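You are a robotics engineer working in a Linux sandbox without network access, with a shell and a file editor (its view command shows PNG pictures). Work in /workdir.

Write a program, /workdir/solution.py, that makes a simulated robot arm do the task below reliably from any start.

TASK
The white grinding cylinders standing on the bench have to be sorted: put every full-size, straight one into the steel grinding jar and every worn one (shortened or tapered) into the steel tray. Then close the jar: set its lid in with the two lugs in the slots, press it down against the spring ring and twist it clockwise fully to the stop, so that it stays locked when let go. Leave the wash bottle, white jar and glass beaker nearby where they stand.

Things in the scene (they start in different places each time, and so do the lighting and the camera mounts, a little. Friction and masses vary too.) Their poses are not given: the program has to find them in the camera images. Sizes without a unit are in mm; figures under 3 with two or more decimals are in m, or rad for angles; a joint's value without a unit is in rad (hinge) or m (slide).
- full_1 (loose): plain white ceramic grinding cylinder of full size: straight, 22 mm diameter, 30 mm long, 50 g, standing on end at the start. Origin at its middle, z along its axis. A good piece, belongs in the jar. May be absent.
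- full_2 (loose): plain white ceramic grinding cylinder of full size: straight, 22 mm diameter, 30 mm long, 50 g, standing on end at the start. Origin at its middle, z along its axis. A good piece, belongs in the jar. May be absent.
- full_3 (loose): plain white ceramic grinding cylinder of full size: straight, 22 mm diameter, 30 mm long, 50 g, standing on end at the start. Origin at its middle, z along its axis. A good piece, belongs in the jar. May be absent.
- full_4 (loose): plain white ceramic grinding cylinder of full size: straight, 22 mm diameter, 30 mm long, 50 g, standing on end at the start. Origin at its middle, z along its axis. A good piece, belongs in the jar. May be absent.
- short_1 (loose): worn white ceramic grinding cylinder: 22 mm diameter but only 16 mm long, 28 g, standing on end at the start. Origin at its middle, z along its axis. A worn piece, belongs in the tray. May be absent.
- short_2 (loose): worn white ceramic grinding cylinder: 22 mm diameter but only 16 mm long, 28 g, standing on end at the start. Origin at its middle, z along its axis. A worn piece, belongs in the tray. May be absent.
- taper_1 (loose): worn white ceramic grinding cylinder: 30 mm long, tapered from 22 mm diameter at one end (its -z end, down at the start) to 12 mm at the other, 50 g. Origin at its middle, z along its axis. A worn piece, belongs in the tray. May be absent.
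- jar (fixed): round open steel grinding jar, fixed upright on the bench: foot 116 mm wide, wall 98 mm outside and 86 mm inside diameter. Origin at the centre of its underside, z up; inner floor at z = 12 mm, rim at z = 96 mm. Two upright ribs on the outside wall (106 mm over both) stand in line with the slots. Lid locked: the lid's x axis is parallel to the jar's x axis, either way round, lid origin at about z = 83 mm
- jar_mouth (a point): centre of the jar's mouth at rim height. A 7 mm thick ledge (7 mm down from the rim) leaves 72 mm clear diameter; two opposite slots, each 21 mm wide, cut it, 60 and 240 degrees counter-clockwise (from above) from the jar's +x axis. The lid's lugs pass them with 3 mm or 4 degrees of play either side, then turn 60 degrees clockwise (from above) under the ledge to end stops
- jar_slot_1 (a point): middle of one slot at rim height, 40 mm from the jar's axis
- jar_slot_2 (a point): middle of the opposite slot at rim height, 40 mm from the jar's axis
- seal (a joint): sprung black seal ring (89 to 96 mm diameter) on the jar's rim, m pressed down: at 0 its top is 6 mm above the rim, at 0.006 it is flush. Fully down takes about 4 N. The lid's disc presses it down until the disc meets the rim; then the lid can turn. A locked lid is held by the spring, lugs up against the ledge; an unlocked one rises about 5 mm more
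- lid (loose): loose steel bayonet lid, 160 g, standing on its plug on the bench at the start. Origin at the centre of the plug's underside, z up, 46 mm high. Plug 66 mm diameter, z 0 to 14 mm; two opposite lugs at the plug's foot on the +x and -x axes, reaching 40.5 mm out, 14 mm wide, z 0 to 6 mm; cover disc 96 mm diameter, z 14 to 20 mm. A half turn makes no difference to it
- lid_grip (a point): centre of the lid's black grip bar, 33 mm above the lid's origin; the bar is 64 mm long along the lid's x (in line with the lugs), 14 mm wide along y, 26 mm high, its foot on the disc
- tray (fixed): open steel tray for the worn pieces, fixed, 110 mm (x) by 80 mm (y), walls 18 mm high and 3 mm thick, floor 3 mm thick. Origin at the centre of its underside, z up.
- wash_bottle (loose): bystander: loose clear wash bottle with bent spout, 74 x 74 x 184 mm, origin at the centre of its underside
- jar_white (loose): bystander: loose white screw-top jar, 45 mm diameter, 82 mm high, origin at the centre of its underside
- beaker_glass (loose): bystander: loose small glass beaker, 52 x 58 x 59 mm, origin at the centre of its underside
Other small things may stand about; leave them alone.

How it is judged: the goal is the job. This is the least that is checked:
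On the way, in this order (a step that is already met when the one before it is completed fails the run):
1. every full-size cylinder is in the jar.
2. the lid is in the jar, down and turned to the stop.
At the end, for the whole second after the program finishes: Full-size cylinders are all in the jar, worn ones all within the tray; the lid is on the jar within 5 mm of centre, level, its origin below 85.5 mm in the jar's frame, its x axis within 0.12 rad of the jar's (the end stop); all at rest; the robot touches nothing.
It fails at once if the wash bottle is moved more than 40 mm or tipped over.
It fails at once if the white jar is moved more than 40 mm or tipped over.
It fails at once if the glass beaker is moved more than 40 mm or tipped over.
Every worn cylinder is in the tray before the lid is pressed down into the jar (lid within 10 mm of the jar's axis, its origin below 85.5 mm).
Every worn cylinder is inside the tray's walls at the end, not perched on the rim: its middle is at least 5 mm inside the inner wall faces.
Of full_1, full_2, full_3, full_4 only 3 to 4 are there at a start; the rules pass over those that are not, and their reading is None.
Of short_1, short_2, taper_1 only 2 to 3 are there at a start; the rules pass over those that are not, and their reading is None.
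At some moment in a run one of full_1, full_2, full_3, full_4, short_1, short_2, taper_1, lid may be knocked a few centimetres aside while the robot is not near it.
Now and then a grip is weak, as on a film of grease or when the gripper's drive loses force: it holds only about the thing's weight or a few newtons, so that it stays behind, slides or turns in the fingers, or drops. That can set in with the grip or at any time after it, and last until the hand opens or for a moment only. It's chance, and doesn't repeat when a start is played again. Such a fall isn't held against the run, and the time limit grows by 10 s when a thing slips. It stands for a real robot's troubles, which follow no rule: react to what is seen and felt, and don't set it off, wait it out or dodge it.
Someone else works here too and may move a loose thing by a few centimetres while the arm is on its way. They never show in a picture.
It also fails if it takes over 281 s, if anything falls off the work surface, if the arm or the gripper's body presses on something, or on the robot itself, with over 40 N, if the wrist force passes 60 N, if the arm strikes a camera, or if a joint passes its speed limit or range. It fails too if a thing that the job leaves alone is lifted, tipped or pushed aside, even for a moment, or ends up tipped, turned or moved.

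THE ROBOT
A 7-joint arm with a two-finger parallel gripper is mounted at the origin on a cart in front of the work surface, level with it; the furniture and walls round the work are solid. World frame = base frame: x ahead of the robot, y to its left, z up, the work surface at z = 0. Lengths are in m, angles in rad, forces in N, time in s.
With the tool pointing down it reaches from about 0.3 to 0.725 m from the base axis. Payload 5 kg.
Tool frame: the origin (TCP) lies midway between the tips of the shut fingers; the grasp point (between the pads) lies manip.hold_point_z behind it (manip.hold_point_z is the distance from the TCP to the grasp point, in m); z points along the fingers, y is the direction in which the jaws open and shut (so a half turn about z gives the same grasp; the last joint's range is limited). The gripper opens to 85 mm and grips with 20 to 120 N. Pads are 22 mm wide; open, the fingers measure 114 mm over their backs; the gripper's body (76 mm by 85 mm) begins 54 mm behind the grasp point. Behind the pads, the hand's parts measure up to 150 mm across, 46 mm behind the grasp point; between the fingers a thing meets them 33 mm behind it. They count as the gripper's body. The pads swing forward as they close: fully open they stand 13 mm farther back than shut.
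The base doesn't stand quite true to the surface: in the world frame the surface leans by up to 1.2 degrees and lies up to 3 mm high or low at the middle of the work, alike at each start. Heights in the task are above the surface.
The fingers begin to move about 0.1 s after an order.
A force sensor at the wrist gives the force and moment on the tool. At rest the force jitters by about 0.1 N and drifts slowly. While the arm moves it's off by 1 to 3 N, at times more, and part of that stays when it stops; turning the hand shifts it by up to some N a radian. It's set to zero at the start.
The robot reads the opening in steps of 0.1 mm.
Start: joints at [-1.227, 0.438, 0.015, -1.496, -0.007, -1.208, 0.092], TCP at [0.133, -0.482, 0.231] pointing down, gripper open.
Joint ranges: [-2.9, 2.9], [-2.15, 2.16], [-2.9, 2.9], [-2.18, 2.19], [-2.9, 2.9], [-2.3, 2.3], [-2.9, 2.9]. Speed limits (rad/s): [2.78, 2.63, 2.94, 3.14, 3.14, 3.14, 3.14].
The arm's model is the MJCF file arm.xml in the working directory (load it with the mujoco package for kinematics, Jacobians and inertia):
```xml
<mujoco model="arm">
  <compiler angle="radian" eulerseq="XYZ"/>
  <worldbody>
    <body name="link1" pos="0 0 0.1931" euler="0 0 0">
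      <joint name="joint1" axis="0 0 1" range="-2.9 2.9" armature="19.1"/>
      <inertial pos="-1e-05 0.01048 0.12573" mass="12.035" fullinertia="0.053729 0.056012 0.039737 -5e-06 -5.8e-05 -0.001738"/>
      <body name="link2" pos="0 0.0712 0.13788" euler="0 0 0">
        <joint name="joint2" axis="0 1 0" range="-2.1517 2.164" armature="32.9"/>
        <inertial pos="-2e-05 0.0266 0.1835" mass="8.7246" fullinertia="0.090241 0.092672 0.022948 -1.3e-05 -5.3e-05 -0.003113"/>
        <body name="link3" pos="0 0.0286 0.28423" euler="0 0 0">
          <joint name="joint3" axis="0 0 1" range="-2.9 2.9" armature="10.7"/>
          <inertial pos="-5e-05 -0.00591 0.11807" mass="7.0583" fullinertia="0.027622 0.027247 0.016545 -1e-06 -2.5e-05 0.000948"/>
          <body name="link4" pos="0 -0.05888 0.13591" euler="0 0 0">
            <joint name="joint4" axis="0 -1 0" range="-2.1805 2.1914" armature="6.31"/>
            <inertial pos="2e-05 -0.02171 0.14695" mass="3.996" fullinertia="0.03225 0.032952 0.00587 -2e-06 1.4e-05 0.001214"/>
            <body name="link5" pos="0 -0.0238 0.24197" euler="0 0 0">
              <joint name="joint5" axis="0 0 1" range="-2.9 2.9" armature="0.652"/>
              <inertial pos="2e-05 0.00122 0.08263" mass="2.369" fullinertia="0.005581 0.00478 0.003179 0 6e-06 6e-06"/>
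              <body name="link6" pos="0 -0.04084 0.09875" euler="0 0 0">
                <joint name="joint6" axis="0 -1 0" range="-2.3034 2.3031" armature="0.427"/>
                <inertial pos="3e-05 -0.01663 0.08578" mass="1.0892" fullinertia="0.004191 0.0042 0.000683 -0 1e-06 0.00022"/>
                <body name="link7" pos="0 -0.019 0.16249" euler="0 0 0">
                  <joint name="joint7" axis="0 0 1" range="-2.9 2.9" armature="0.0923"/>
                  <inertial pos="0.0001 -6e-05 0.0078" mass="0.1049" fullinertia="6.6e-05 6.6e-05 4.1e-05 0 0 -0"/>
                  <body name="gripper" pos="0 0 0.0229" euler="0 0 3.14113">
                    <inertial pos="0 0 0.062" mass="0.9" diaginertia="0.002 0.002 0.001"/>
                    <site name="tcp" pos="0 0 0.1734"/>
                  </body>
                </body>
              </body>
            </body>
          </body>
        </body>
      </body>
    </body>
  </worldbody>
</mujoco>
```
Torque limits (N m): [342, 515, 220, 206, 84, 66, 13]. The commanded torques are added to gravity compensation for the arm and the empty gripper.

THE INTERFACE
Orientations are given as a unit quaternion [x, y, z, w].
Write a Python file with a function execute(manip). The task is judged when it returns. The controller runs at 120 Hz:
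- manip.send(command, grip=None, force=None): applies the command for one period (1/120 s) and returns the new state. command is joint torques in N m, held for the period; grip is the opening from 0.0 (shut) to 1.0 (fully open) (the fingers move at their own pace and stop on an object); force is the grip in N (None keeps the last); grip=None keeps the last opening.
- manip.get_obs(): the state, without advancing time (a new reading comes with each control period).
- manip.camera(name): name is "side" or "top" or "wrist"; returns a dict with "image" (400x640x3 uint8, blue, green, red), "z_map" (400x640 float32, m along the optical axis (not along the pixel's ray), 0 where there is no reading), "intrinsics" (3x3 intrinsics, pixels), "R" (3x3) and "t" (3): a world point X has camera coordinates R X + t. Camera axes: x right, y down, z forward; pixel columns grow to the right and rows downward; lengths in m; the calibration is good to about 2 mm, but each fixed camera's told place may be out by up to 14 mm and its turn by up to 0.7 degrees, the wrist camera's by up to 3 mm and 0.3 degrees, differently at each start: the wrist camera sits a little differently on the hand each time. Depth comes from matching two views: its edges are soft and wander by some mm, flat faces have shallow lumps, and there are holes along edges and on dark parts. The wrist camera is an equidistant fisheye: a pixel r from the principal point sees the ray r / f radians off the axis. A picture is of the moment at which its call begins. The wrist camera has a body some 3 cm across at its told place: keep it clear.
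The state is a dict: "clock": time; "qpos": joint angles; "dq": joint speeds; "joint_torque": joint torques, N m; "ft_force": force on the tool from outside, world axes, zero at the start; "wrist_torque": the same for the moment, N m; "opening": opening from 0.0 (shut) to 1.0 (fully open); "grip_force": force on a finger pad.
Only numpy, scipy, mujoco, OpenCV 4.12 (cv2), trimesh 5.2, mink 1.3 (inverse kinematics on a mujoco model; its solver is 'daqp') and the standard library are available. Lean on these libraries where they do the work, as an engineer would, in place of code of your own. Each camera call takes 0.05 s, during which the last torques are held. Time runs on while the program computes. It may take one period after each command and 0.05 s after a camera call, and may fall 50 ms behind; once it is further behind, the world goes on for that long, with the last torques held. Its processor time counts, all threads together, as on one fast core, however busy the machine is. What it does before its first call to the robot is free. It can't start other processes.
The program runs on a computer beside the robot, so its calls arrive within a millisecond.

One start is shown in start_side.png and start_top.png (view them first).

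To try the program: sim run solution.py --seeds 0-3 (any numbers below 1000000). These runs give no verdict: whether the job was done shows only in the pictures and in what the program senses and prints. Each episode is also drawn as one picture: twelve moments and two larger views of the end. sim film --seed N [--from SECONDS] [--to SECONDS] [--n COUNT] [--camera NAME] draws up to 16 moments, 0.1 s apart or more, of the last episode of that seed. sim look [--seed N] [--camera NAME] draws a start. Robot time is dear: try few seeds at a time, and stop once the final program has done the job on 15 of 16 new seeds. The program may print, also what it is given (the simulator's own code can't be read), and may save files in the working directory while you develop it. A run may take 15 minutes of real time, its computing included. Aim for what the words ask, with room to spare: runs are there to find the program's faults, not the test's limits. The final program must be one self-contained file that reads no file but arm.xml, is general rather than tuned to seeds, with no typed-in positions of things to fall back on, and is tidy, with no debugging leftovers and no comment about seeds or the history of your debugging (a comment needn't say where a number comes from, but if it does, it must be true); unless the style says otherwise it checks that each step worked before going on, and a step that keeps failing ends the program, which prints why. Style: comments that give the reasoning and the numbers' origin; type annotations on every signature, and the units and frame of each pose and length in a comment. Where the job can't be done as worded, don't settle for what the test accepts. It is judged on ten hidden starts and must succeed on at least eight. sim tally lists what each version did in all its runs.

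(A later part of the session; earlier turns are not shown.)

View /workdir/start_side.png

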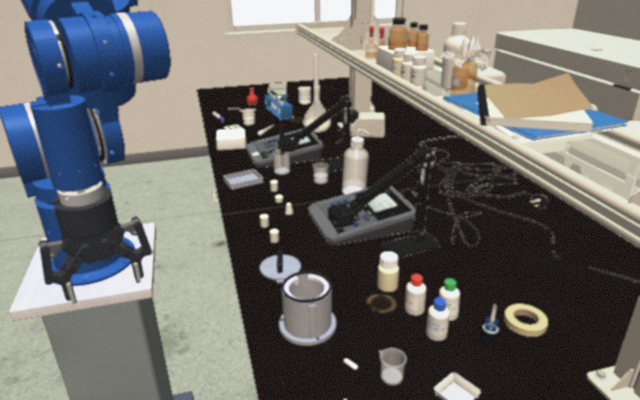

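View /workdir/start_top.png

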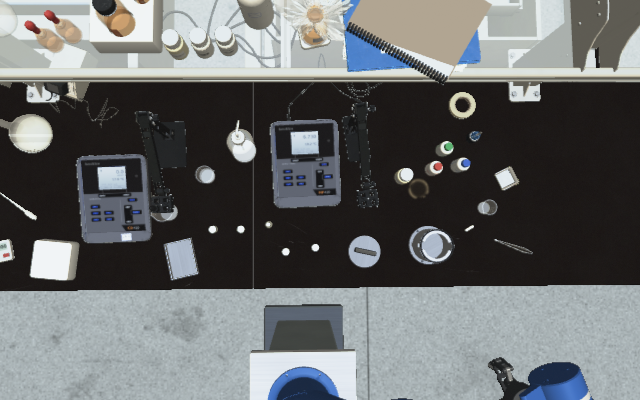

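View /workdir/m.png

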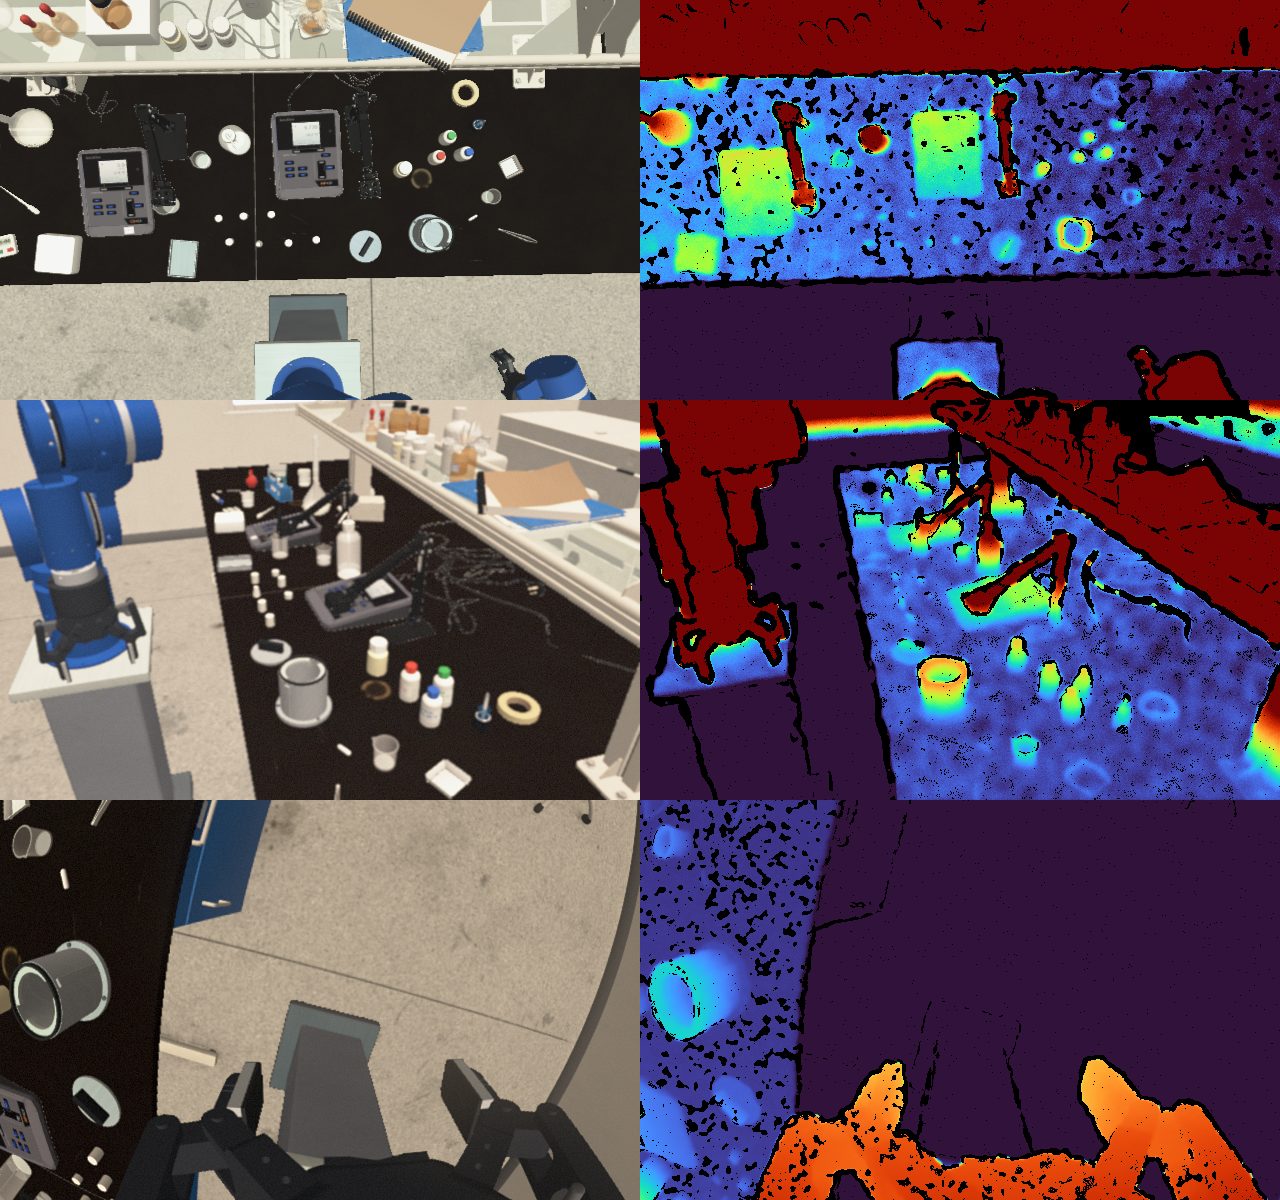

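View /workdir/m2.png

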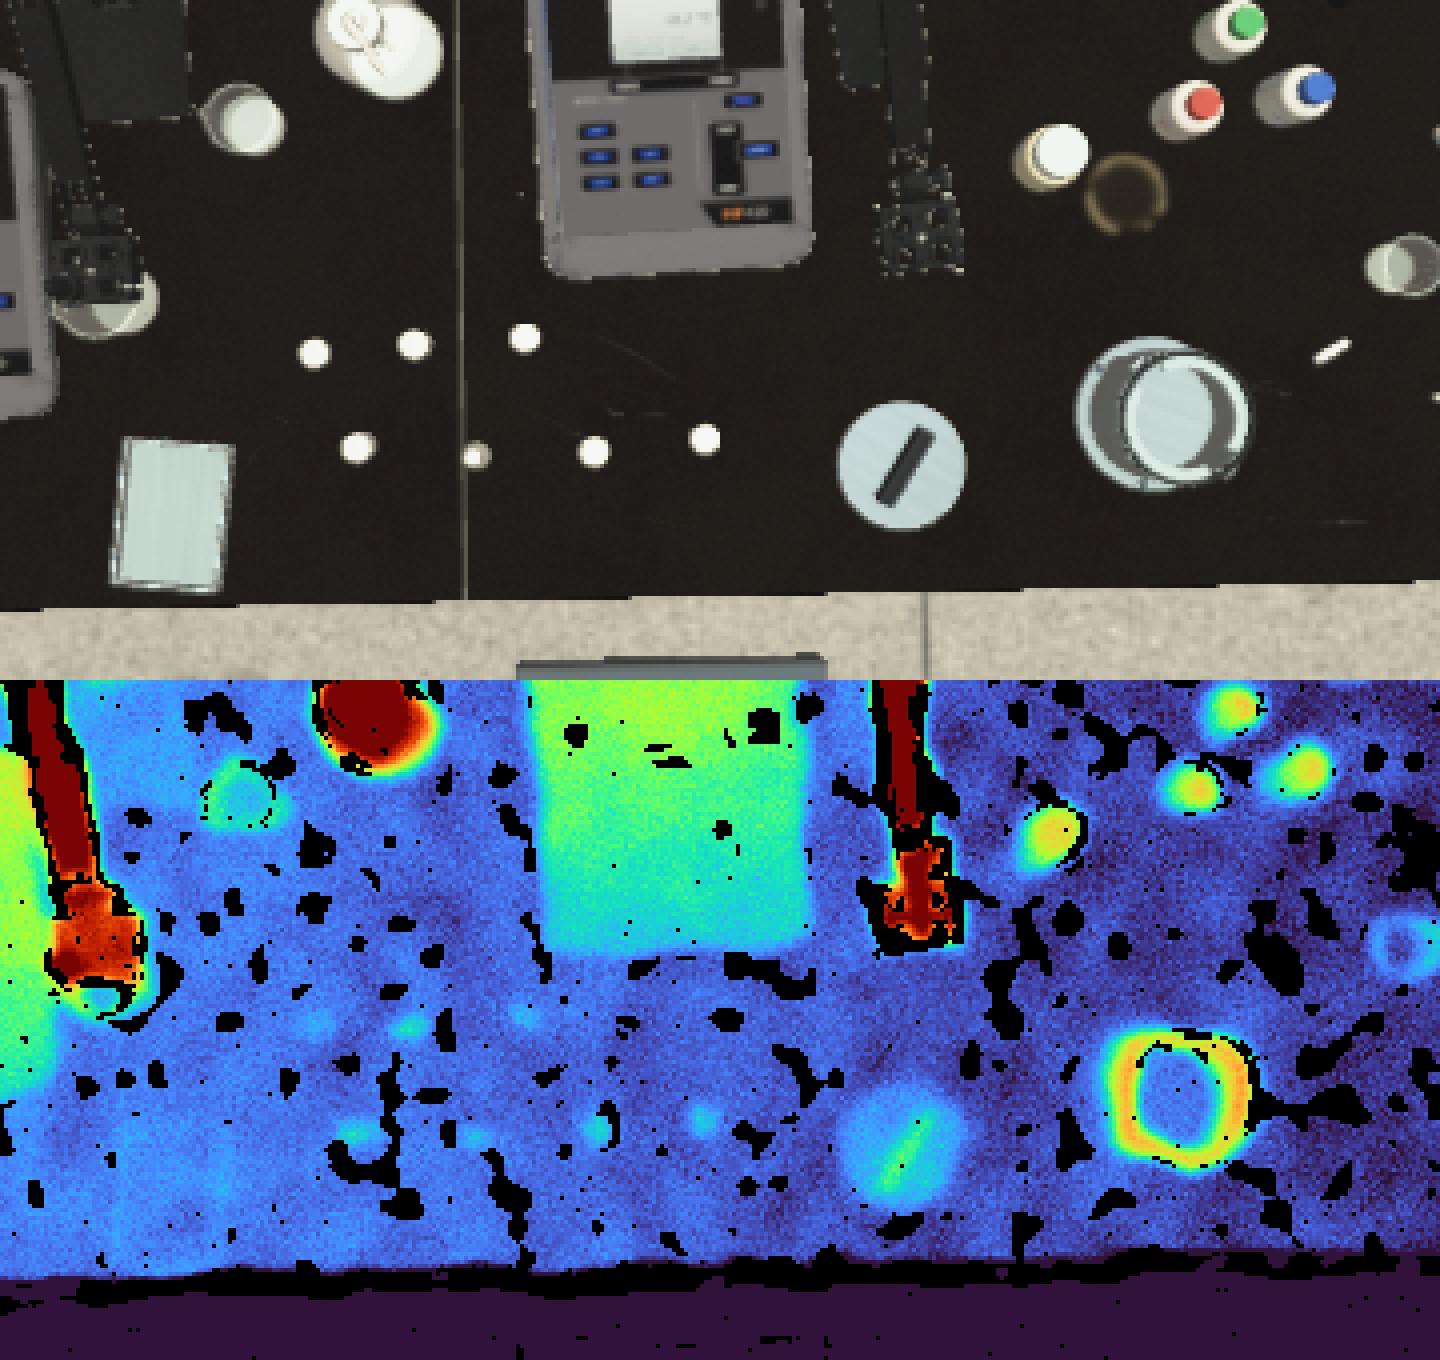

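```bash
cd /workdir; cat > dev/v1.py <<'E'
import pickle,glob,cv2,numpy as np,mujoco
np.set_printoptions(precision=4,suppress=True,linewidth=200)
d=pickle.load(open(sorted(glob.glob('dev/cap0_*'))[0],'rb'))
m=mujoco.MjModel.from_xml_path('arm.xml');D=mujoco.MjData(m);D.qpos[:]=d['obs']['qpos'];mujoco.mj_forward(m,D)
Rt=D.site_xmat[0].reshape(3,3);p=D.site_xpos[0];c=d['wrist']
print(Rt,p);print(Rt.T@c['R'].T, Rt.T@(-c['R'].T@c['t']-p))
c=d['top'];K=c['intrinsics'];z=c['z_map']
v,u=np.mgrid[:400,:640];x=(u-K[0,2])/K[0,0];y=(v-K[1,2])/K[1,1]
P=((np.dstack([x*z,y*z,z])-c['t'])@c['R'])[z>0]
xs=np.arange(0.9,0.24,-.02);ys=np.arange(.6,-.6,-.03)
print('    ',' '.join('%3d'%(y*100) for y in ys))
for x in xs:
    print('%.2f'%x,' '.join('%3d'%(max(-9,1000*np.percentile(q[:,2],90))) if len(q:=P[(abs(P[:,0]-x)<.01)&(abs(P[:,1]-y)<.015)]) else '  .' for y in ys))
E
python dev/v1.py; python -c "import matplotlib"
```

```text
[[ 0.2657 -0.9641 -0.0003]
 [-0.9641 -0.2657  0.0013]
 [-0.0013 -0.     -1.    ]] [ 0.1327 -0.4817  0.2308]
[[-0.0001 -0.9501 -0.3119]
 [ 1.     -0.0004  0.001 ]
 [-0.0011 -0.3119  0.9501]] [ 0.079  -0.0184 -0.143 ]
      60  56  53  50  47  44  41  38  35  32  29  26  23  20  17  14  11   8   5   2   0  -3  -6  -9 -12 -15 -18 -21 -24 -27 -30 -33 -36 -39 -42 -45 -48 -51 -54 -57
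0.90 343 343 341 348 342 337 336 337 344 344 346 340 339 337 335 338 337 336 335 333 336 336 335 366 370 368 371 381 387 385 384 385 382 364 336 329 332 330 326 328
0.88 365 365 364 364 364 361 360 359 359 361 356 359 358 356 358 356 356 357 353 354 354 355 356 359 369 369 368 366 380 383 385 384 360 346 347 347 346 347 346 345
0.86 365 359 362 361 362 358 358 357 359 360 349 350 357 355 354 350 352 352 350 351 350 352 351 351 349 348 349 343 336 368 386 385 349 346 342 340 331 339 344 343
0.84  11   9  18  43   .  37   9   8   4   3   0   0   0   2   0   0   7  36  55  50  47  43  49  16  98 216   1  -2  -4  -6  -6  -6  -4  -6  -8  -8  -8  -9  -9  -8
0.82   6   7   8  52   . 226 230  19   6   8   4   0   6   4  -2  -1  34  64  65  63  54  57  57  52 243 251 213   0  -3  -5  -4  -5  -3  -6  -5  -8  -9  -5  -7  -5
0.80   9   5   6  41   . 144 240 237   8   7   7  18  28  35   5   2  46  60  61  63  56  57  57  51 241 246  37   0  -5  -6  -6  -8  -7  -8  -6  -7   9  29  17  -6
0.78   8   3   5  34  55  94 234  12   7   5   8  26 124 136  37   0  32  55  54  57  54  54  55  47 208 214 132   2  -2  -4  -6  -7  -9  -6  10   0  -5  36   7  -6
0.76  14   6   9  21   .  26 203  13  11   7   7  31 157 178 137   2  27  51  53  57  56  55  51  43   6 217 157  -3  -3  -5  -6  -6  -9  35  67  15  -9  -8  -9  -9
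0.74  51  43  37  52  50  24 201  14  12  13   5  40 163 193 136   4  23  52  51  55  55  52  49  42   6 213  25  -7  -5  -3  -6  -3  -4  48  73   9   0  -2  -5  -9
0.72  71  66  68  70  70  56 193  15  18  37  23  19 133 165 125   3  11  50  47  49  53  47  45  43   4 202 133   0  -5  -5  -3  -2  -4   5   6  29  44   1  -1  -7
0.70  67  65  67  64  74 140 182  14  36  36  28   6   3   3  -3   1   9  45  45  45  46  43  40  37   2 191  37   0  -3  -8  -2  -4  41  67   7  69  65   0  -1  -8
0.68  65  63  65  61  63  53 175   5  34  32  30   3   2   4  -1   2  15  45  44  43  44  41  40  38   0 182  29   0  -5  53  37  -4  57  69   2  44  37  -7  -5  -9
0.66  64  62  61  57  55 115 162   5   5   8   8   2   3   3   0   2  12  42  40  41  38  37  37  34  -1 167 141  13  -4  72  65  -7  -6  -7  -5  -4  -9  -9  -9  -9
0.64  63  57  56  54  52 108 146   8   6   8   8   3   2   0   1   2   5  33  37  35  35  34  34  31   0 113 139  23   4  67   6  -7  -6  -7  -7  -7  -9  -8  -9  -9
0.62  60  56  53  51  56  41 128 110   4   7   5   3   1  -1  -3   1   2  29  34  31  35  30  29  29  -1 141 141  10   0   0  -6  -6  -8  -4  -2  -8  -7  -6  -9  -9
0.60  58  56  54  53  55  98 118 114   7   8   3   4   2   1  -2   2   3  28  29  27  30  28  28  28   0 135 138  25  -5  -7  -3  -4  -9  -4  -2  -8  -8  -6   0   1
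0.58  51  53  49  50  54 107 143 121   8   6   6   3   2   4  -1   0   2  23  22  22  22  23  23  18   2 102 134  22  -4  -9  -4  -3  -8  -7  -5  -9  -9   2  11  24
0.56  51  48  44  43  47  67 141 106   4   3   7   5   0   4   3   0   3   2   5   0   0   0   0  -1   0   0  -3  -4  -4  -7  -5  -6  -9  -6  -4  -3  -8  -3   7  20
0.54  46  44  44  42  43  46  31  19   5   4   5  10   3  13   4   2  13   5   4  -1   2   2   0   0   0  -3  -3  -4  -3  -5  -4  -6  -8  -3  -1  -3  -5  -5   5   2
0.52  42  38  40  42  40   8   7   6   3   4   7  12   2  25  16   0  13   3   2  -1   0   0   0   0   0  -3  -3  -4  -3  -3  -4  10  18   2   4  -2  -5  -6  -8  -8
0.50  41  38  37  39  36   3   5   3   5   7   4   0   1   5   3   2  -1   0   0  -2   0   1   1   1   0  -5  -4  -4  -6  -5   0  73  68  77  19  -2  -7  -7  -9  -9
0.48  37  33  36  33  24   3   7   6   5   7   4   0   3   4   0   4   0   0   0  -2   0   1   0  -2   1  -2   3  -6  -8  -5  58  82  10  81  69   4  -8  -9  -7  -8
0.46  11  12  12  11   8   3   9   8   7   4   4   5  14   5   2   2   0   1  17  -2  12  12   0  -1   3  11  19   7  -7  -6  56  79   6  81  68  -2  -8  -9  -7  -5
0.44   7  12  14  10   6   5  14   9   9   8   4  14  23   5   7  16   2   2  22   0  14  15  -3  -2  12  18  35  15  -5  -5   7  81  24  74  53   1  -9  -9  -9  -4
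0.42   9  13   9   9   7   5  10  11  12   9   5   6   4   7   5   5   3   2   1   0   0   0   0  -3  13  39  35  12  -6  -3   2  72  70  69  27  -4  -9  -9  -9  -9
0.40   8  15  10   8   9   9   9   9  13  10   4   3   3   4   5   3   1   1   0  -1   2   0  -1  -5  11  36  22   6  -2  -2   0   2  11  21  -4  -6  -9  -8  -9  -9
0.38   7  10   5   7  10   9  10   5   7   6   4   7   7   3   5   5   1   2   3   0   2   0  -4  -3   0  15  13  -1   0  -4   0  -2  -4  -6  -8  -6  -5  -7  -7  -9
0.36  12   8   8   4   5   6  10   8   9   4   5   7   6   2   5   5   0   2   6   0   1   0  -3  -1  -2  -5  -7  -3   0  -5  -4  -4  -1  -6  -7  -4  -2  -5  -7  -9
0.34  10   7   6   3   5   3   6  11   9  -1   0   4   0   0   2   0  -1   1   2  -1  -2  -5  -4  -3  -6  -6  -9  -5  -1  -5  -8  -9  -4  -9  -9  -7  -6  -8  -9  -9
0.32   .  -9  -9  -9  -9  -9   .   .   .   .   .   .   .  -9   .   .  -9  -9   .  -9   .   .   .   .  -9   .   .   .   .   .  -9  -9   .   .   .  -9  -9  -9  -9  -9
0.30  -9  -9  -9   .   .   .   .   .   .   .   .   .  -9   .   .   .   .   .   .   .   .   .   .   .   .   .   .   .   .  -9   .   .   .   .   .   .   .  -9  -9  -9
0.28  -9   .   .   .   .   .   .   .   .   .   .   .  -9   .   .   .   .   .   .   .   .  -9   .   .   .   .   .   .   .   .  -9   .   .   .   .   .  -9  -9  -9   .
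0.26   .   .   .   .   .   .   .   .   .   .   .   .   .   .   .   .   .   .   .   .  -9  -9   .   .   .   .   .   .   .   .  -9   .   .   . 620 616 569   .  -9  -9
Traceback (most recent call last):
  File "<string>", line 1, in <module>
    import matplotlib
ModuleNotFoundError: No module named 'matplotlib'
```

```bash
cd /workdir; cat > dev/cap1.py <<'E'
import numpy as np, pickle, time, mujoco, mink, cv2
from scipy.spatial.transform import Rotation as Rot
DT=1/120
def down(y): return Rot.from_euler('z',y).as_matrix()@np.diag([1.,-1,-1])
class Arm:
    def __init__(s,manip):
        s.m=mujoco.MjModel.from_xml_path('arm.xml'); s.d=mujoco.MjData(s.m); s.manip=manip
        s.cfg=mink.Configuration(s.m); s.task=mink.FrameTask('tcp','site',1.,.5); s.post=mink.PostureTask(s.m,np.array([0,0,.05,0,0,0,0.]))
        s.post.set_target(np.zeros(7)); s.lim=[mink.ConfigurationLimit(s.m)]
        s.o=manip.get_obs(); s.q=s.o['qpos'].copy(); s.v=np.zeros(7); s.I=np.zeros(7); s.log=[]
        s.cfg.update(s.q); s.p,R=s.fk(s.q); s.yaw=np.arctan2(R[1,0],R[0,0]); s.M=np.zeros((7,7)); s.g=None
    def fk(s,q):
        s.d.qpos[:]=q; mujoco.mj_kinematics(s.m,s.d); return s.d.site_xpos[0].copy(),s.d.site_xmat[0].reshape(3,3).copy()
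    def step(s,p,yaw):
        s.task.set_target(mink.SE3.from_rotation_and_translation(mink.SO3.from_matrix(down(yaw)),p))
        s.post.gain=.02
        for _ in range(2):
            s.cfg.integrate_inplace(mink.solve_ik(s.cfg,[s.task,s.post],DT,'daqp',1e-6,limits=s.lim),DT)
        q=s.cfg.q; v=(q-s.q)/DT; a=np.clip((v-s.v)/DT,-15,15)
        s.d.qpos[:]=s.o['qpos']; s.d.qvel[:]=0; mujoco.mj_forward(s.m,s.d); g=s.d.qfrc_bias.copy()
        s.d.qvel[:]=s.o['dq']; mujoco.mj_forward(s.m,s.d); c=s.d.qfrc_bias-g
        e=s.q-s.o['qpos']; ed=(v+s.v)/2-s.o['dq']; w=30
        u=a+w*w*e+1.6*w*ed; t=np.zeros(7); mujoco.mj_mulM(s.m,s.d,t,u); ti=np.zeros(7); mujoco.mj_mulM(s.m,s.d,ti,w*w*e*5*DT); s.I+=ti
        tau=t+c+s.I
        s.log.append(np.r_[s.o['clock'],s.q,s.o['qpos'],s.o['dq'],tau,s.I,s.o['ft_force'],s.o['wrist_torque'],s.o['opening'],s.fk(s.o['qpos'])[0]-s.p])
        s.q,s.v,s.p,s.yaw=q,v,p,yaw
        s.o=s.manip.send(tau,s.g)
    def move(s,p,yaw,T,w=.3):
        p=np.array(p,float);p0,y0=s.p,s.yaw;n=int(T/DT)
        for i in range(1,n+1):
            x=i/n;x=x**3*(10-15*x+6*x*x); s.step(p0+(p-p0)*x,y0+(yaw-y0)*x)
        for i in range(int(w/DT)): s.step(s.p,s.yaw)
def execute(manip):
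    a=Arm(manip); out={'top':manip.camera('top'),'side':manip.camera('side'),'w':[]}
    def snap():
        c=manip.camera('wrist'); c['q']=a.o['qpos']; c['fk']=a.fk(c['q']); out['w'].append(c); a.o=manip.get_obs()
    a.move([.38,-.34,.24],-.8,1.5)
    for p,y in [((.44,-.33,.17),0),((.44,-.33,.17),-1.57),((.44,-.33,.17),-3.0),((.44,-.33,.17),1.57),((.42,-.14,.17),1.57),((.42,-.14,.15),0),((.42,-.14,.15),-1.57),((.46,.05,.12),-1.57),((.46,.15,.12),-1.57),((.46,.15,.08),0),((.42,.36,.12),0),((.42,.2,.22),0)]:
        a.move(p,y,max(1.2,abs(y-a.yaw)*1.0)); snap()
    for g in (.4,.26,0):
        a.g=g; a.move(a.p,a.yaw,.8); snap(); print(a.o['opening'],a.o['grip_force'])
    out['log']=np.array(a.log)
    pickle.dump(out,open('/workdir/dev/cap1_%d.pkl'%int(time.time()*1000),'wb'))
E
sim run dev/cap1.py --seeds 0
cat > dev/v2.py <<'E'
import pickle,glob,cv2,numpy as np
np.set_printoptions(precision=4,suppress=True,linewidth=200)
d=pickle.load(open(sorted(glob.glob('dev/cap1_*'))[-1],'rb'))
L=d['log']
for l in L[::30][:50]: print('%.2f'%l[0],(1000*(l[1:8]-l[8:15])).round(1),l[15:22].round(2),l[29:36].round(1),l[36:39].round(1),(l[-3:]*1000).round(2))
for c in d['w']:
    p,R=c['fk'];print(c['q'].round(2),R.T@(-c['R'].T@c['t']-p),(R.T@c['R'].T)[:,2])
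ims=[c['image'] for c in d['w']]
cv2.imwrite('m.png',np.vstack([np.hstack(ims[i:i+3]) for i in range(0,15,3)]))
E
python dev/v2.py
```

View /workdir/m.png

```text
seed 0: ran (30.38 s, 0.07 s of it while the program computed)
  peaks (forces smoothed over 0.04 s; joint_speed as a share of its limit): {'wrist_N': 4.76, 'joint_speed': 0.6}
  printed:
    0.3996252927400468 0.0
    0.2605152224824356 0.0
    0.0 0.0
seed 0 drawn, picture: /workdir/pics/film_3_0.png
1 run
0.00 [0. 0. 0. 0. 0. 0. 0.] [-0. -0. -0. -0.  0.  0.  0.] [0. 0. 0. 0. 0. 0. 0.] [0. 0. 0.] [0. 0. 0.]
0.35 [ 0.5 -1.3 -0.7 -2.   4.7  3.2 -1.6] [ 0.24 -0.05 -0.03 -0.08  0.01 -0.    0.  ] [ 15.4  -5.5 -12.   -3.2   2.3   0.9  -0.2] [-1.1  0.4  0.6] [-1.43 -0.4   0.23]
0.60 [ 0.3 -0.3 -0.1 -0.5  0.7  4.4  9.6] [ 0.58 -0.09 -0.01 -0.11  0.01  0.05  0.07] [ 24.4 -34.9 -15.3 -11.6   4.    3.9   0.2] [-1.7 -0.4 -0.1] [-0.89  1.04  0.06]
0.85 [ 0.2  0.3 -0.1  2.3  0.2 -1.9  2.2] [ 0.73 -0.   -0.    0.02 -0.   -0.    0.12] [ 30.7 -38.  -15.9 -10.5   4.3   4.6   0.8] [-0.8 -0.7 -0.5] [-0.33  0.23 -0.56]
1.10 [ -0.    0.9   0.    1.5   0.3 -14.2   0.2] [ 0.55  0.13 -0.    0.22  0.   -0.15  0.05] [ 32.1  22.1 -16.    8.9   4.5  -0.6   0.9] [-0.5  0.2 -0.4] [ 3.2  -3.13  0.03]
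1.35 [-0.3  0.1  0.   0.2  0.3 -2.4 -0.1] [ 0.2   0.07 -0.    0.13 -0.   -0.07  0.01] [ 27.8  38.8 -16.   13.1   4.8  -4.4   0.9] [-1.2  0.7 -0.9] [ 0.64 -0.48  0.02]
1.60 [-0.2 -0.   0.  -0.1  0.3 -0.2 -0.1] [ 0. -0.  0. -0.  0. -0. -0.] [ 21.9  39.4 -15.9  13.    5.   -4.9   0.9] [-1.6  0.1 -0.2] [ 0.08 -0.1   0.03]
1.85 [-0.2 -0.   0.  -0.1  0.3 -0.  -0.1] [ 0.  0. -0. -0.  0. -0.  0.] [ 17.2  38.6 -15.6  12.4   5.2  -5.    0.8] [-1.4  0.1 -0.2] [ 0.02 -0.05  0.03]
2.10 [  0.1   0.    0.    0.1  -1.3   4.8 -16.4] [ 0.04  0.07 -0.   -0.   -0.   -0.   -0.32] [ 16.8  39.4 -15.3  12.3   4.7  -4.4   0.3] [-1.9 -0.2  0.4] [-1.25  1.36 -0.09]
2.35 [ 0.1  0.1  0.  -0.2 -1.3  9.7 -5.6] [ 0.11  0.2   0.    0.03  0.    0.24 -1.01] [ 19.   41.9 -14.2  12.7   3.6   2.3  -0.8] [-2.1 -0.3 -0.3] [-2.57  2.3   0.05]
2.60 [ 0.   0.1  0.  -0.  -1.3  1.5 -1.3] [ 0.12  0.23  0.    0.07  0.    0.18 -1.07] [ 20.2  45.6 -13.5  12.8   2.6   4.8  -1.2] [-2.9 -1.5 -0.3] [-0.24  0.63 -0.03]
2.85 [-0.  -0.1  0.  -0.  -1.3  0.1  1.2] [ 0.05  0.11 -0.    0.04  0.    0.07 -0.5 ] [ 20.   45.6 -13.2  12.9   1.5   5.1  -1.2] [-2.6 -1.9  0. ] [ 0.19  0.39 -0.09]
3.10 [-0.  -0.1  0.  -0.1 -1.3 -0.1  1.8] [-0.  0.  0. -0. -0. -0. -0.] [ 18.9  42.  -13.4  12.7   0.4   5.1  -1. ] [-2.8 -1.2 -0.2] [ 0.25  0.35 -0.09]
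3.35 [-0.  -0.1 -0.  -0.  -1.3 -0.1  1.8] [ 0.  0.  0. -0.  0. -0.  0.] [ 17.9  38.6 -13.6  12.4  -0.6   5.   -0.8] [-2.8 -1.4 -0.1] [ 0.25  0.35 -0.1 ]
3.65 [-0.  -0.1 -0.  -0.  -1.3 -0.1 15.1] [-0.    0.   -0.    0.   -0.    0.    0.37] [ 17.   35.2 -14.   12.1  -1.6   4.9  -0.1] [-3.2 -1.4 -0.4] [ 0.25  0.35 -0.1 ]
3.90 [-0.  -0.1 -0.  -0.  -1.3 -0.1  5.5] [ 0.   -0.   -0.    0.   -0.    0.    1.27] [ 16.4  31.9 -14.5  11.9  -2.7   4.8   0.9] [-2.6 -1.2 -0.6] [ 0.25  0.35 -0.1 ]
4.15 [ 0.  -0.1 -0.1 -0.  -1.2 -0.1  2.6] [-0.   -0.    0.    0.    0.   -0.    1.83] [ 16.1  29.  -15.3  11.8  -3.7   4.8   1.3] [-1.7 -0.7 -0.3] [ 0.25  0.35 -0.1 ]
4.40 [ 0.  -0.1 -0.1 -0.  -1.2 -0.1  0.3] [-0.    0.   -0.   -0.   -0.    0.    1.71] [ 16.1  26.2 -16.4  11.7  -4.7   4.7   1.5] [-1.3  0.4 -0. ] [ 0.25  0.35 -0.1 ]
4.65 [ 0.  -0.1 -0.1 -0.   0.7 -0.1 -1.8] [ 0.   -0.    0.    0.    0.    0.    0.97] [ 16.4  23.6 -17.3  11.5  -4.5   4.6   1.4] [ 0.5 -0.1 -0.3] [-0.04 -0.2   0.  ]
4.90 [-0.  -0.1 -0.  -0.   0.7 -0.1 -2.6] [ 0.    0.   -0.    0.   -0.    0.    0.14] [ 16.5  20.8 -17.8  11.3  -3.9   4.5   1.1] [ 0.7 -0.2 -0.1] [-0.04 -0.2   0.  ]
5.15 [-0.  -0.1 -0.  -0.   0.7 -0.1 -2.2] [-0.  0.  0. -0.  0. -0.  0.] [ 16.2  17.7 -18.1  11.   -3.4   4.4   0.9] [ 0.4 -0.1 -0.3] [-0.04 -0.2   0.  ]
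5.45 [-0.  -0.1 -0.  -0.   0.6 -0.1  0.3] [ 0.    0.   -0.   -0.    0.    0.    0.03] [ 15.8  14.5 -18.2  10.6  -2.9   4.3   0.7] [ 0.4 -0.1 -0.2] [-0.04 -0.2   0.  ]
5.70 [-0.  -0.1 -0.  -0.   0.7 -0.1  2.9] [-0.   -0.   -0.   -0.   -0.    0.    0.96] [ 15.4  11.3 -18.4  10.3  -2.4   4.3   0.9] [ 0.9 -0.6  0.2] [-0.04 -0.2   0.  ]
5.95 [ 0.  -0.1 -0.1 -0.   0.7 -0.1  2.8] [-0.   -0.   -0.   -0.    0.   -0.    1.75] [ 15.4   8.3 -18.8  10.   -1.8   4.2   1.2] [ 2.5 -1.   0.5] [-0.04 -0.2   0.  ]
6.20 [ 0.  -0.1 -0.1 -0.   0.7 -0.1  0.8] [ 0.   -0.   -0.    0.   -0.   -0.    1.77] [ 15.7   5.7 -19.5   9.8  -1.3   4.1   1.4] [ 2.  -2.2  0.3] [-0.04 -0.2   0.  ]
6.45 [ 0.  -0.1  0.3 -0.   0.7 -0.1 -1.8] [-0.  0.  0.  0.  0.  0.  1.] [ 16.4   3.2 -16.4   9.6  -0.7   4.    1.4] [ 2.  -2.8 -0.2] [-0.18 -0.35  0.04]
6.70 [-0.  -0.1  0.3 -0.   0.7 -0.1 -2.8] [ 0.   -0.    0.    0.    0.    0.    0.11] [ 17.    0.6 -12.2   9.4  -0.1   3.9   1.1] [ 2.3 -3.2  0. ] [-0.18 -0.35  0.04]
6.95 [-0.  -0.1  0.4 -0.   0.7 -0.1 -2.5] [-0.  0.  0. -0.  0.  0.  0.] [17.2 -2.3 -7.6  9.1  0.5  3.8  0.8] [ 1.9 -3.2 -0.1] [-0.18 -0.35  0.04]
7.25 [-0.  -0.1  0.4 -0.   0.6 -0.1 -3.1] [-0.  0. -0.  0.  0.  0. -0.] [17.3 -5.4 -2.8  8.7  1.   3.8  0.6] [ 1.9 -3.3 -0.2] [-0.18 -0.35  0.03]
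7.50 [ -0.   -0.1   0.4  -0.    0.6  -0.1 -10.4] [-0.  -0.  -0.   0.  -0.   0.  -0.2] [17.3 -8.5  2.   8.4  1.6  3.7 -0.3] [ 2.1 -3.3  0.1] [-0.18 -0.35  0.03]
7.75 [-0.  -0.1  0.4 -0.   0.6 -0.1 -2.4] [-0.   -0.    0.    0.   -0.    0.   -0.41] [ 17.2 -11.7   6.8   8.    2.2   3.6  -0.8] [ 1.9 -3.1  0. ] [-0.18 -0.35  0.03]
8.00 [-0.  -0.1  0.4 -0.1  0.6 -0.1 -1.2] [-0.  -0.   0.   0.  -0.  -0.  -0.7] [ 17.1 -15.   11.8   7.6   2.8   3.6  -1. ] [ 1.7 -2.9  0.1] [-0.18 -0.35  0.03]
8.25 [-0.  -0.1  0.2 -0.1  0.6 -0.1 -1.1] [-0.   -0.    0.01 -0.    0.   -0.   -1.01] [ 16.7 -18.4  16.6   7.2   3.3   3.5  -1.1] [ 2.2 -2.7 -0.1] [-0.09 -0.25  0.01]
8.50 [-0.1 -0.1 -0.1 -0.1  0.6 -0.1 -1. ] [ 0.   0.  -0.  -0.   0.  -0.  -1.3] [ 15.6 -22.1  16.    6.8   3.8   3.4  -1.2] [ 1.9 -1.3 -0. ] [ 0.   -0.16 -0.  ]
8.75 [-0.1 -0.1 -0.1 -0.1  0.6 -0.1 -0.9] [-0.    0.   -0.    0.   -0.    0.   -1.55] [ 14.3 -25.9  15.3   6.3   4.3   3.3  -1.3] [ 2.1 -0.4  0.2] [ 0.   -0.16 -0.  ]
9.00 [-0.1 -0.1 -0.  -0.1  0.6 -0.1 -0.7] [ 0.    0.   -0.   -0.    0.   -0.   -1.74] [ 12.9 -29.8  14.6   5.8   4.8   3.2  -1.4] [ 0.2 -0.7  0.6] [ 0.   -0.16 -0.  ]
9.25 [-0.1 -0.1 -0.  -0.1 -0.3 -0.1 -0.4] [ 0.   -0.    0.   -0.    0.02 -0.   -1.84] [ 11.4 -33.9  14.1   5.3   5.2   3.1  -1.5] [-0.6  0.1  0.1] [ 0.14  0.1  -0.05]
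9.50 [-0.1 -0.1 -0.  -0.1 -1.1 -0.1 -0.1] [-0.   -0.   -0.    0.    0.   -0.   -1.86] [  9.5 -38.1  13.4   4.9   4.3   3.   -1.5] [-2.5 -0.1  0.1] [ 0.25  0.31 -0.09]
9.75 [-0.1 -0.1 -0.  -0.1 -1.1 -0.1  0.2] [ 0.    0.    0.    0.   -0.    0.   -1.79] [  7.6 -42.3  12.7   4.4   3.4   3.   -1.5] [-3.  -1.6 -0. ] [ 0.25  0.31 -0.09]
10.00 [-0.1  0.2 -0.  -0.1 -1.1 -0.1  0.4] [-0.   -0.    0.    0.   -0.   -0.   -1.64] [  5.7 -43.2  12.    3.9   2.6   2.9  -1.5] [-3.5 -1.5 -0.5] [0.29 0.29 0.05]
10.25 [-0.1  0.2 -0.  -0.1 -1.1 -0.1  0.7] [ 0.   -0.    0.    0.   -0.    0.   -1.41] [  3.7 -36.4  11.3   3.3   1.7   2.8  -1.4] [-4.2 -3.1  0. ] [0.29 0.29 0.05]
10.50 [-0.1  0.2 -0.1 -0.1 -1.1 -0.1  0.9] [ 0.   -0.   -0.    0.    0.   -0.   -1.13] [  1.9 -29.6  10.5   2.6   0.8   2.7  -1.3] [-2.9 -4.4  0.5] [0.29 0.29 0.05]
10.75 [-0.1  0.2 -0.1 -0.1 -1.  -0.1  1. ] [-0.   -0.   -0.    0.   -0.   -0.   -0.82] [  0.2 -22.7   9.6   2.   -0.    2.7  -1.2] [-2.7 -5.2  0.4] [0.29 0.29 0.05]
11.00 [-0.   0.2 -0.1 -0.1 -1.  -0.1  1. ] [-0.    0.   -0.   -0.   -0.   -0.   -0.51] [ -1.3 -15.6   8.5   1.4  -0.9   2.6  -1.1] [-2.  -5.  -0.4] [0.29 0.29 0.05]
11.25 [-0.   0.2 -0.1 -0.1 -1.  -0.1  0.9] [ 0.    0.    0.   -0.   -0.    0.   -0.24] [-2.7 -8.4  7.3  0.8 -1.7  2.5 -1. ] [-2.1 -5.  -0. ] [0.29 0.29 0.05]
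11.50 [-0.   0.2 -0.1 -0.1 -1.  -0.1  0.7] [ 0.    0.    0.   -0.    0.   -0.   -0.06] [-3.9 -1.1  6.   0.3 -2.6  2.4 -0.9] [-1.9 -5.1 -0.4] [0.29 0.29 0.05]
11.75 [-0.   0.2 -0.1 -0.  -1.  -0.1  0.4] [ 0.  0.  0. -0.  0. -0. -0.] [-5.   6.3  4.6 -0.2 -3.4  2.3 -0.9] [-1.8 -5.1 -0.1] [0.29 0.29 0.05]
12.00 [-0.   0.2 -0.1 -0.  -1.  -0.1  0.4] [-0. -0. -0. -0.  0.  0.  0.] [-6.  13.8  3.1 -0.7 -4.2  2.3 -0.8] [-1.8 -5.  -0.1] [0.29 0.29 0.05]
12.30 [ 0.8 -1.1 -0.1 -1.4 -0.6  5.4 14.6] [ 0.18 -0.18  0.   -0.32 -0.02  0.16  0.13] [ 10.6 -20.3   2.5  -9.2  -4.9   3.5  -0.3] [-1.9 -5.6 -0.4] [-1.33  0.62 -0.2 ]
12.55 [ 0.3 -0.3 -0.1 -0.5  0.8  1.2  4.6] [ 0.46 -0.36  0.   -0.61  0.    0.26  0.49] [ 22.2 -43.6   1.9 -14.7  -4.4   5.    0.7] [-1.9 -4.6  0.6] [-0.35 -0.21  0.02]
[-0.57  0.61  0.   -1.41  0.   -1.13 -0.57] [ 0.079  -0.0184 -0.143 ] [-0.3119  0.001   0.9501]
[-0.57  0.61  0.   -1.41 -0.   -1.13  1.01] [ 0.079  -0.0184 -0.143 ] [-0.3119  0.001   0.9501]
[-0.57  0.61 -0.   -1.41 -0.   -1.13  2.44] [ 0.079  -0.0184 -0.143 ] [-0.3119  0.001   0.9501]
[-0.57  0.61  0.   -1.41  0.   -1.13 -2.14] [ 0.079  -0.0184 -0.143 ] [-0.3119  0.001   0.9501]
[-0.22  0.39  0.   -1.78 -0.   -0.97 -1.79] [ 0.079  -0.0184 -0.143 ] [-0.3119  0.001   0.9501]
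[-0.22  0.42  0.   -1.81 -0.   -0.92 -0.22] [ 0.079  -0.0184 -0.143 ] [-0.3119  0.001   0.9501]
[-0.23  0.42 -0.   -1.81  0.   -0.92  1.35] [ 0.079  -0.0184 -0.143 ] [-0.3119  0.001   0.9501]
[ 0.2   0.5  -0.   -1.78  0.   -0.86  1.77] [ 0.079  -0.0184 -0.143 ] [-0.3119  0.001   0.9501]
[ 0.4   0.54  0.   -1.71 -0.   -0.9   1.97] [ 0.079  -0.0184 -0.143 ] [-0.3119  0.001   0.9501]
[ 0.4   0.6   0.   -1.74 -0.   -0.8   0.4 ] [ 0.079  -0.0184 -0.143 ] [-0.3119  0.001   0.9501]
[ 0.79  0.67  0.   -1.45 -0.   -1.01  0.79] [ 0.079  -0.0184 -0.143 ] [-0.3119  0.001   0.9501]
[ 0.54  0.38 -0.   -1.63  0.   -1.14  0.54] [ 0.079  -0.0184 -0.143 ] [-0.3119  0.001   0.9501]
[ 0.54  0.38 -0.   -1.63  0.   -1.14  0.54] [ 0.079  -0.0184 -0.143 ] [-0.3119  0.001   0.9501]
[ 0.54  0.38  0.   -1.63 -0.   -1.14  0.54] [ 0.079  -0.0184 -0.143 ] [-0.3119  0.001   0.9501]
[ 0.54  0.38  0.   -1.63 -0.   -1.14  0.54] [ 0.079  -0.0184 -0.143 ] [-0.3119  0.001   0.9501]
```

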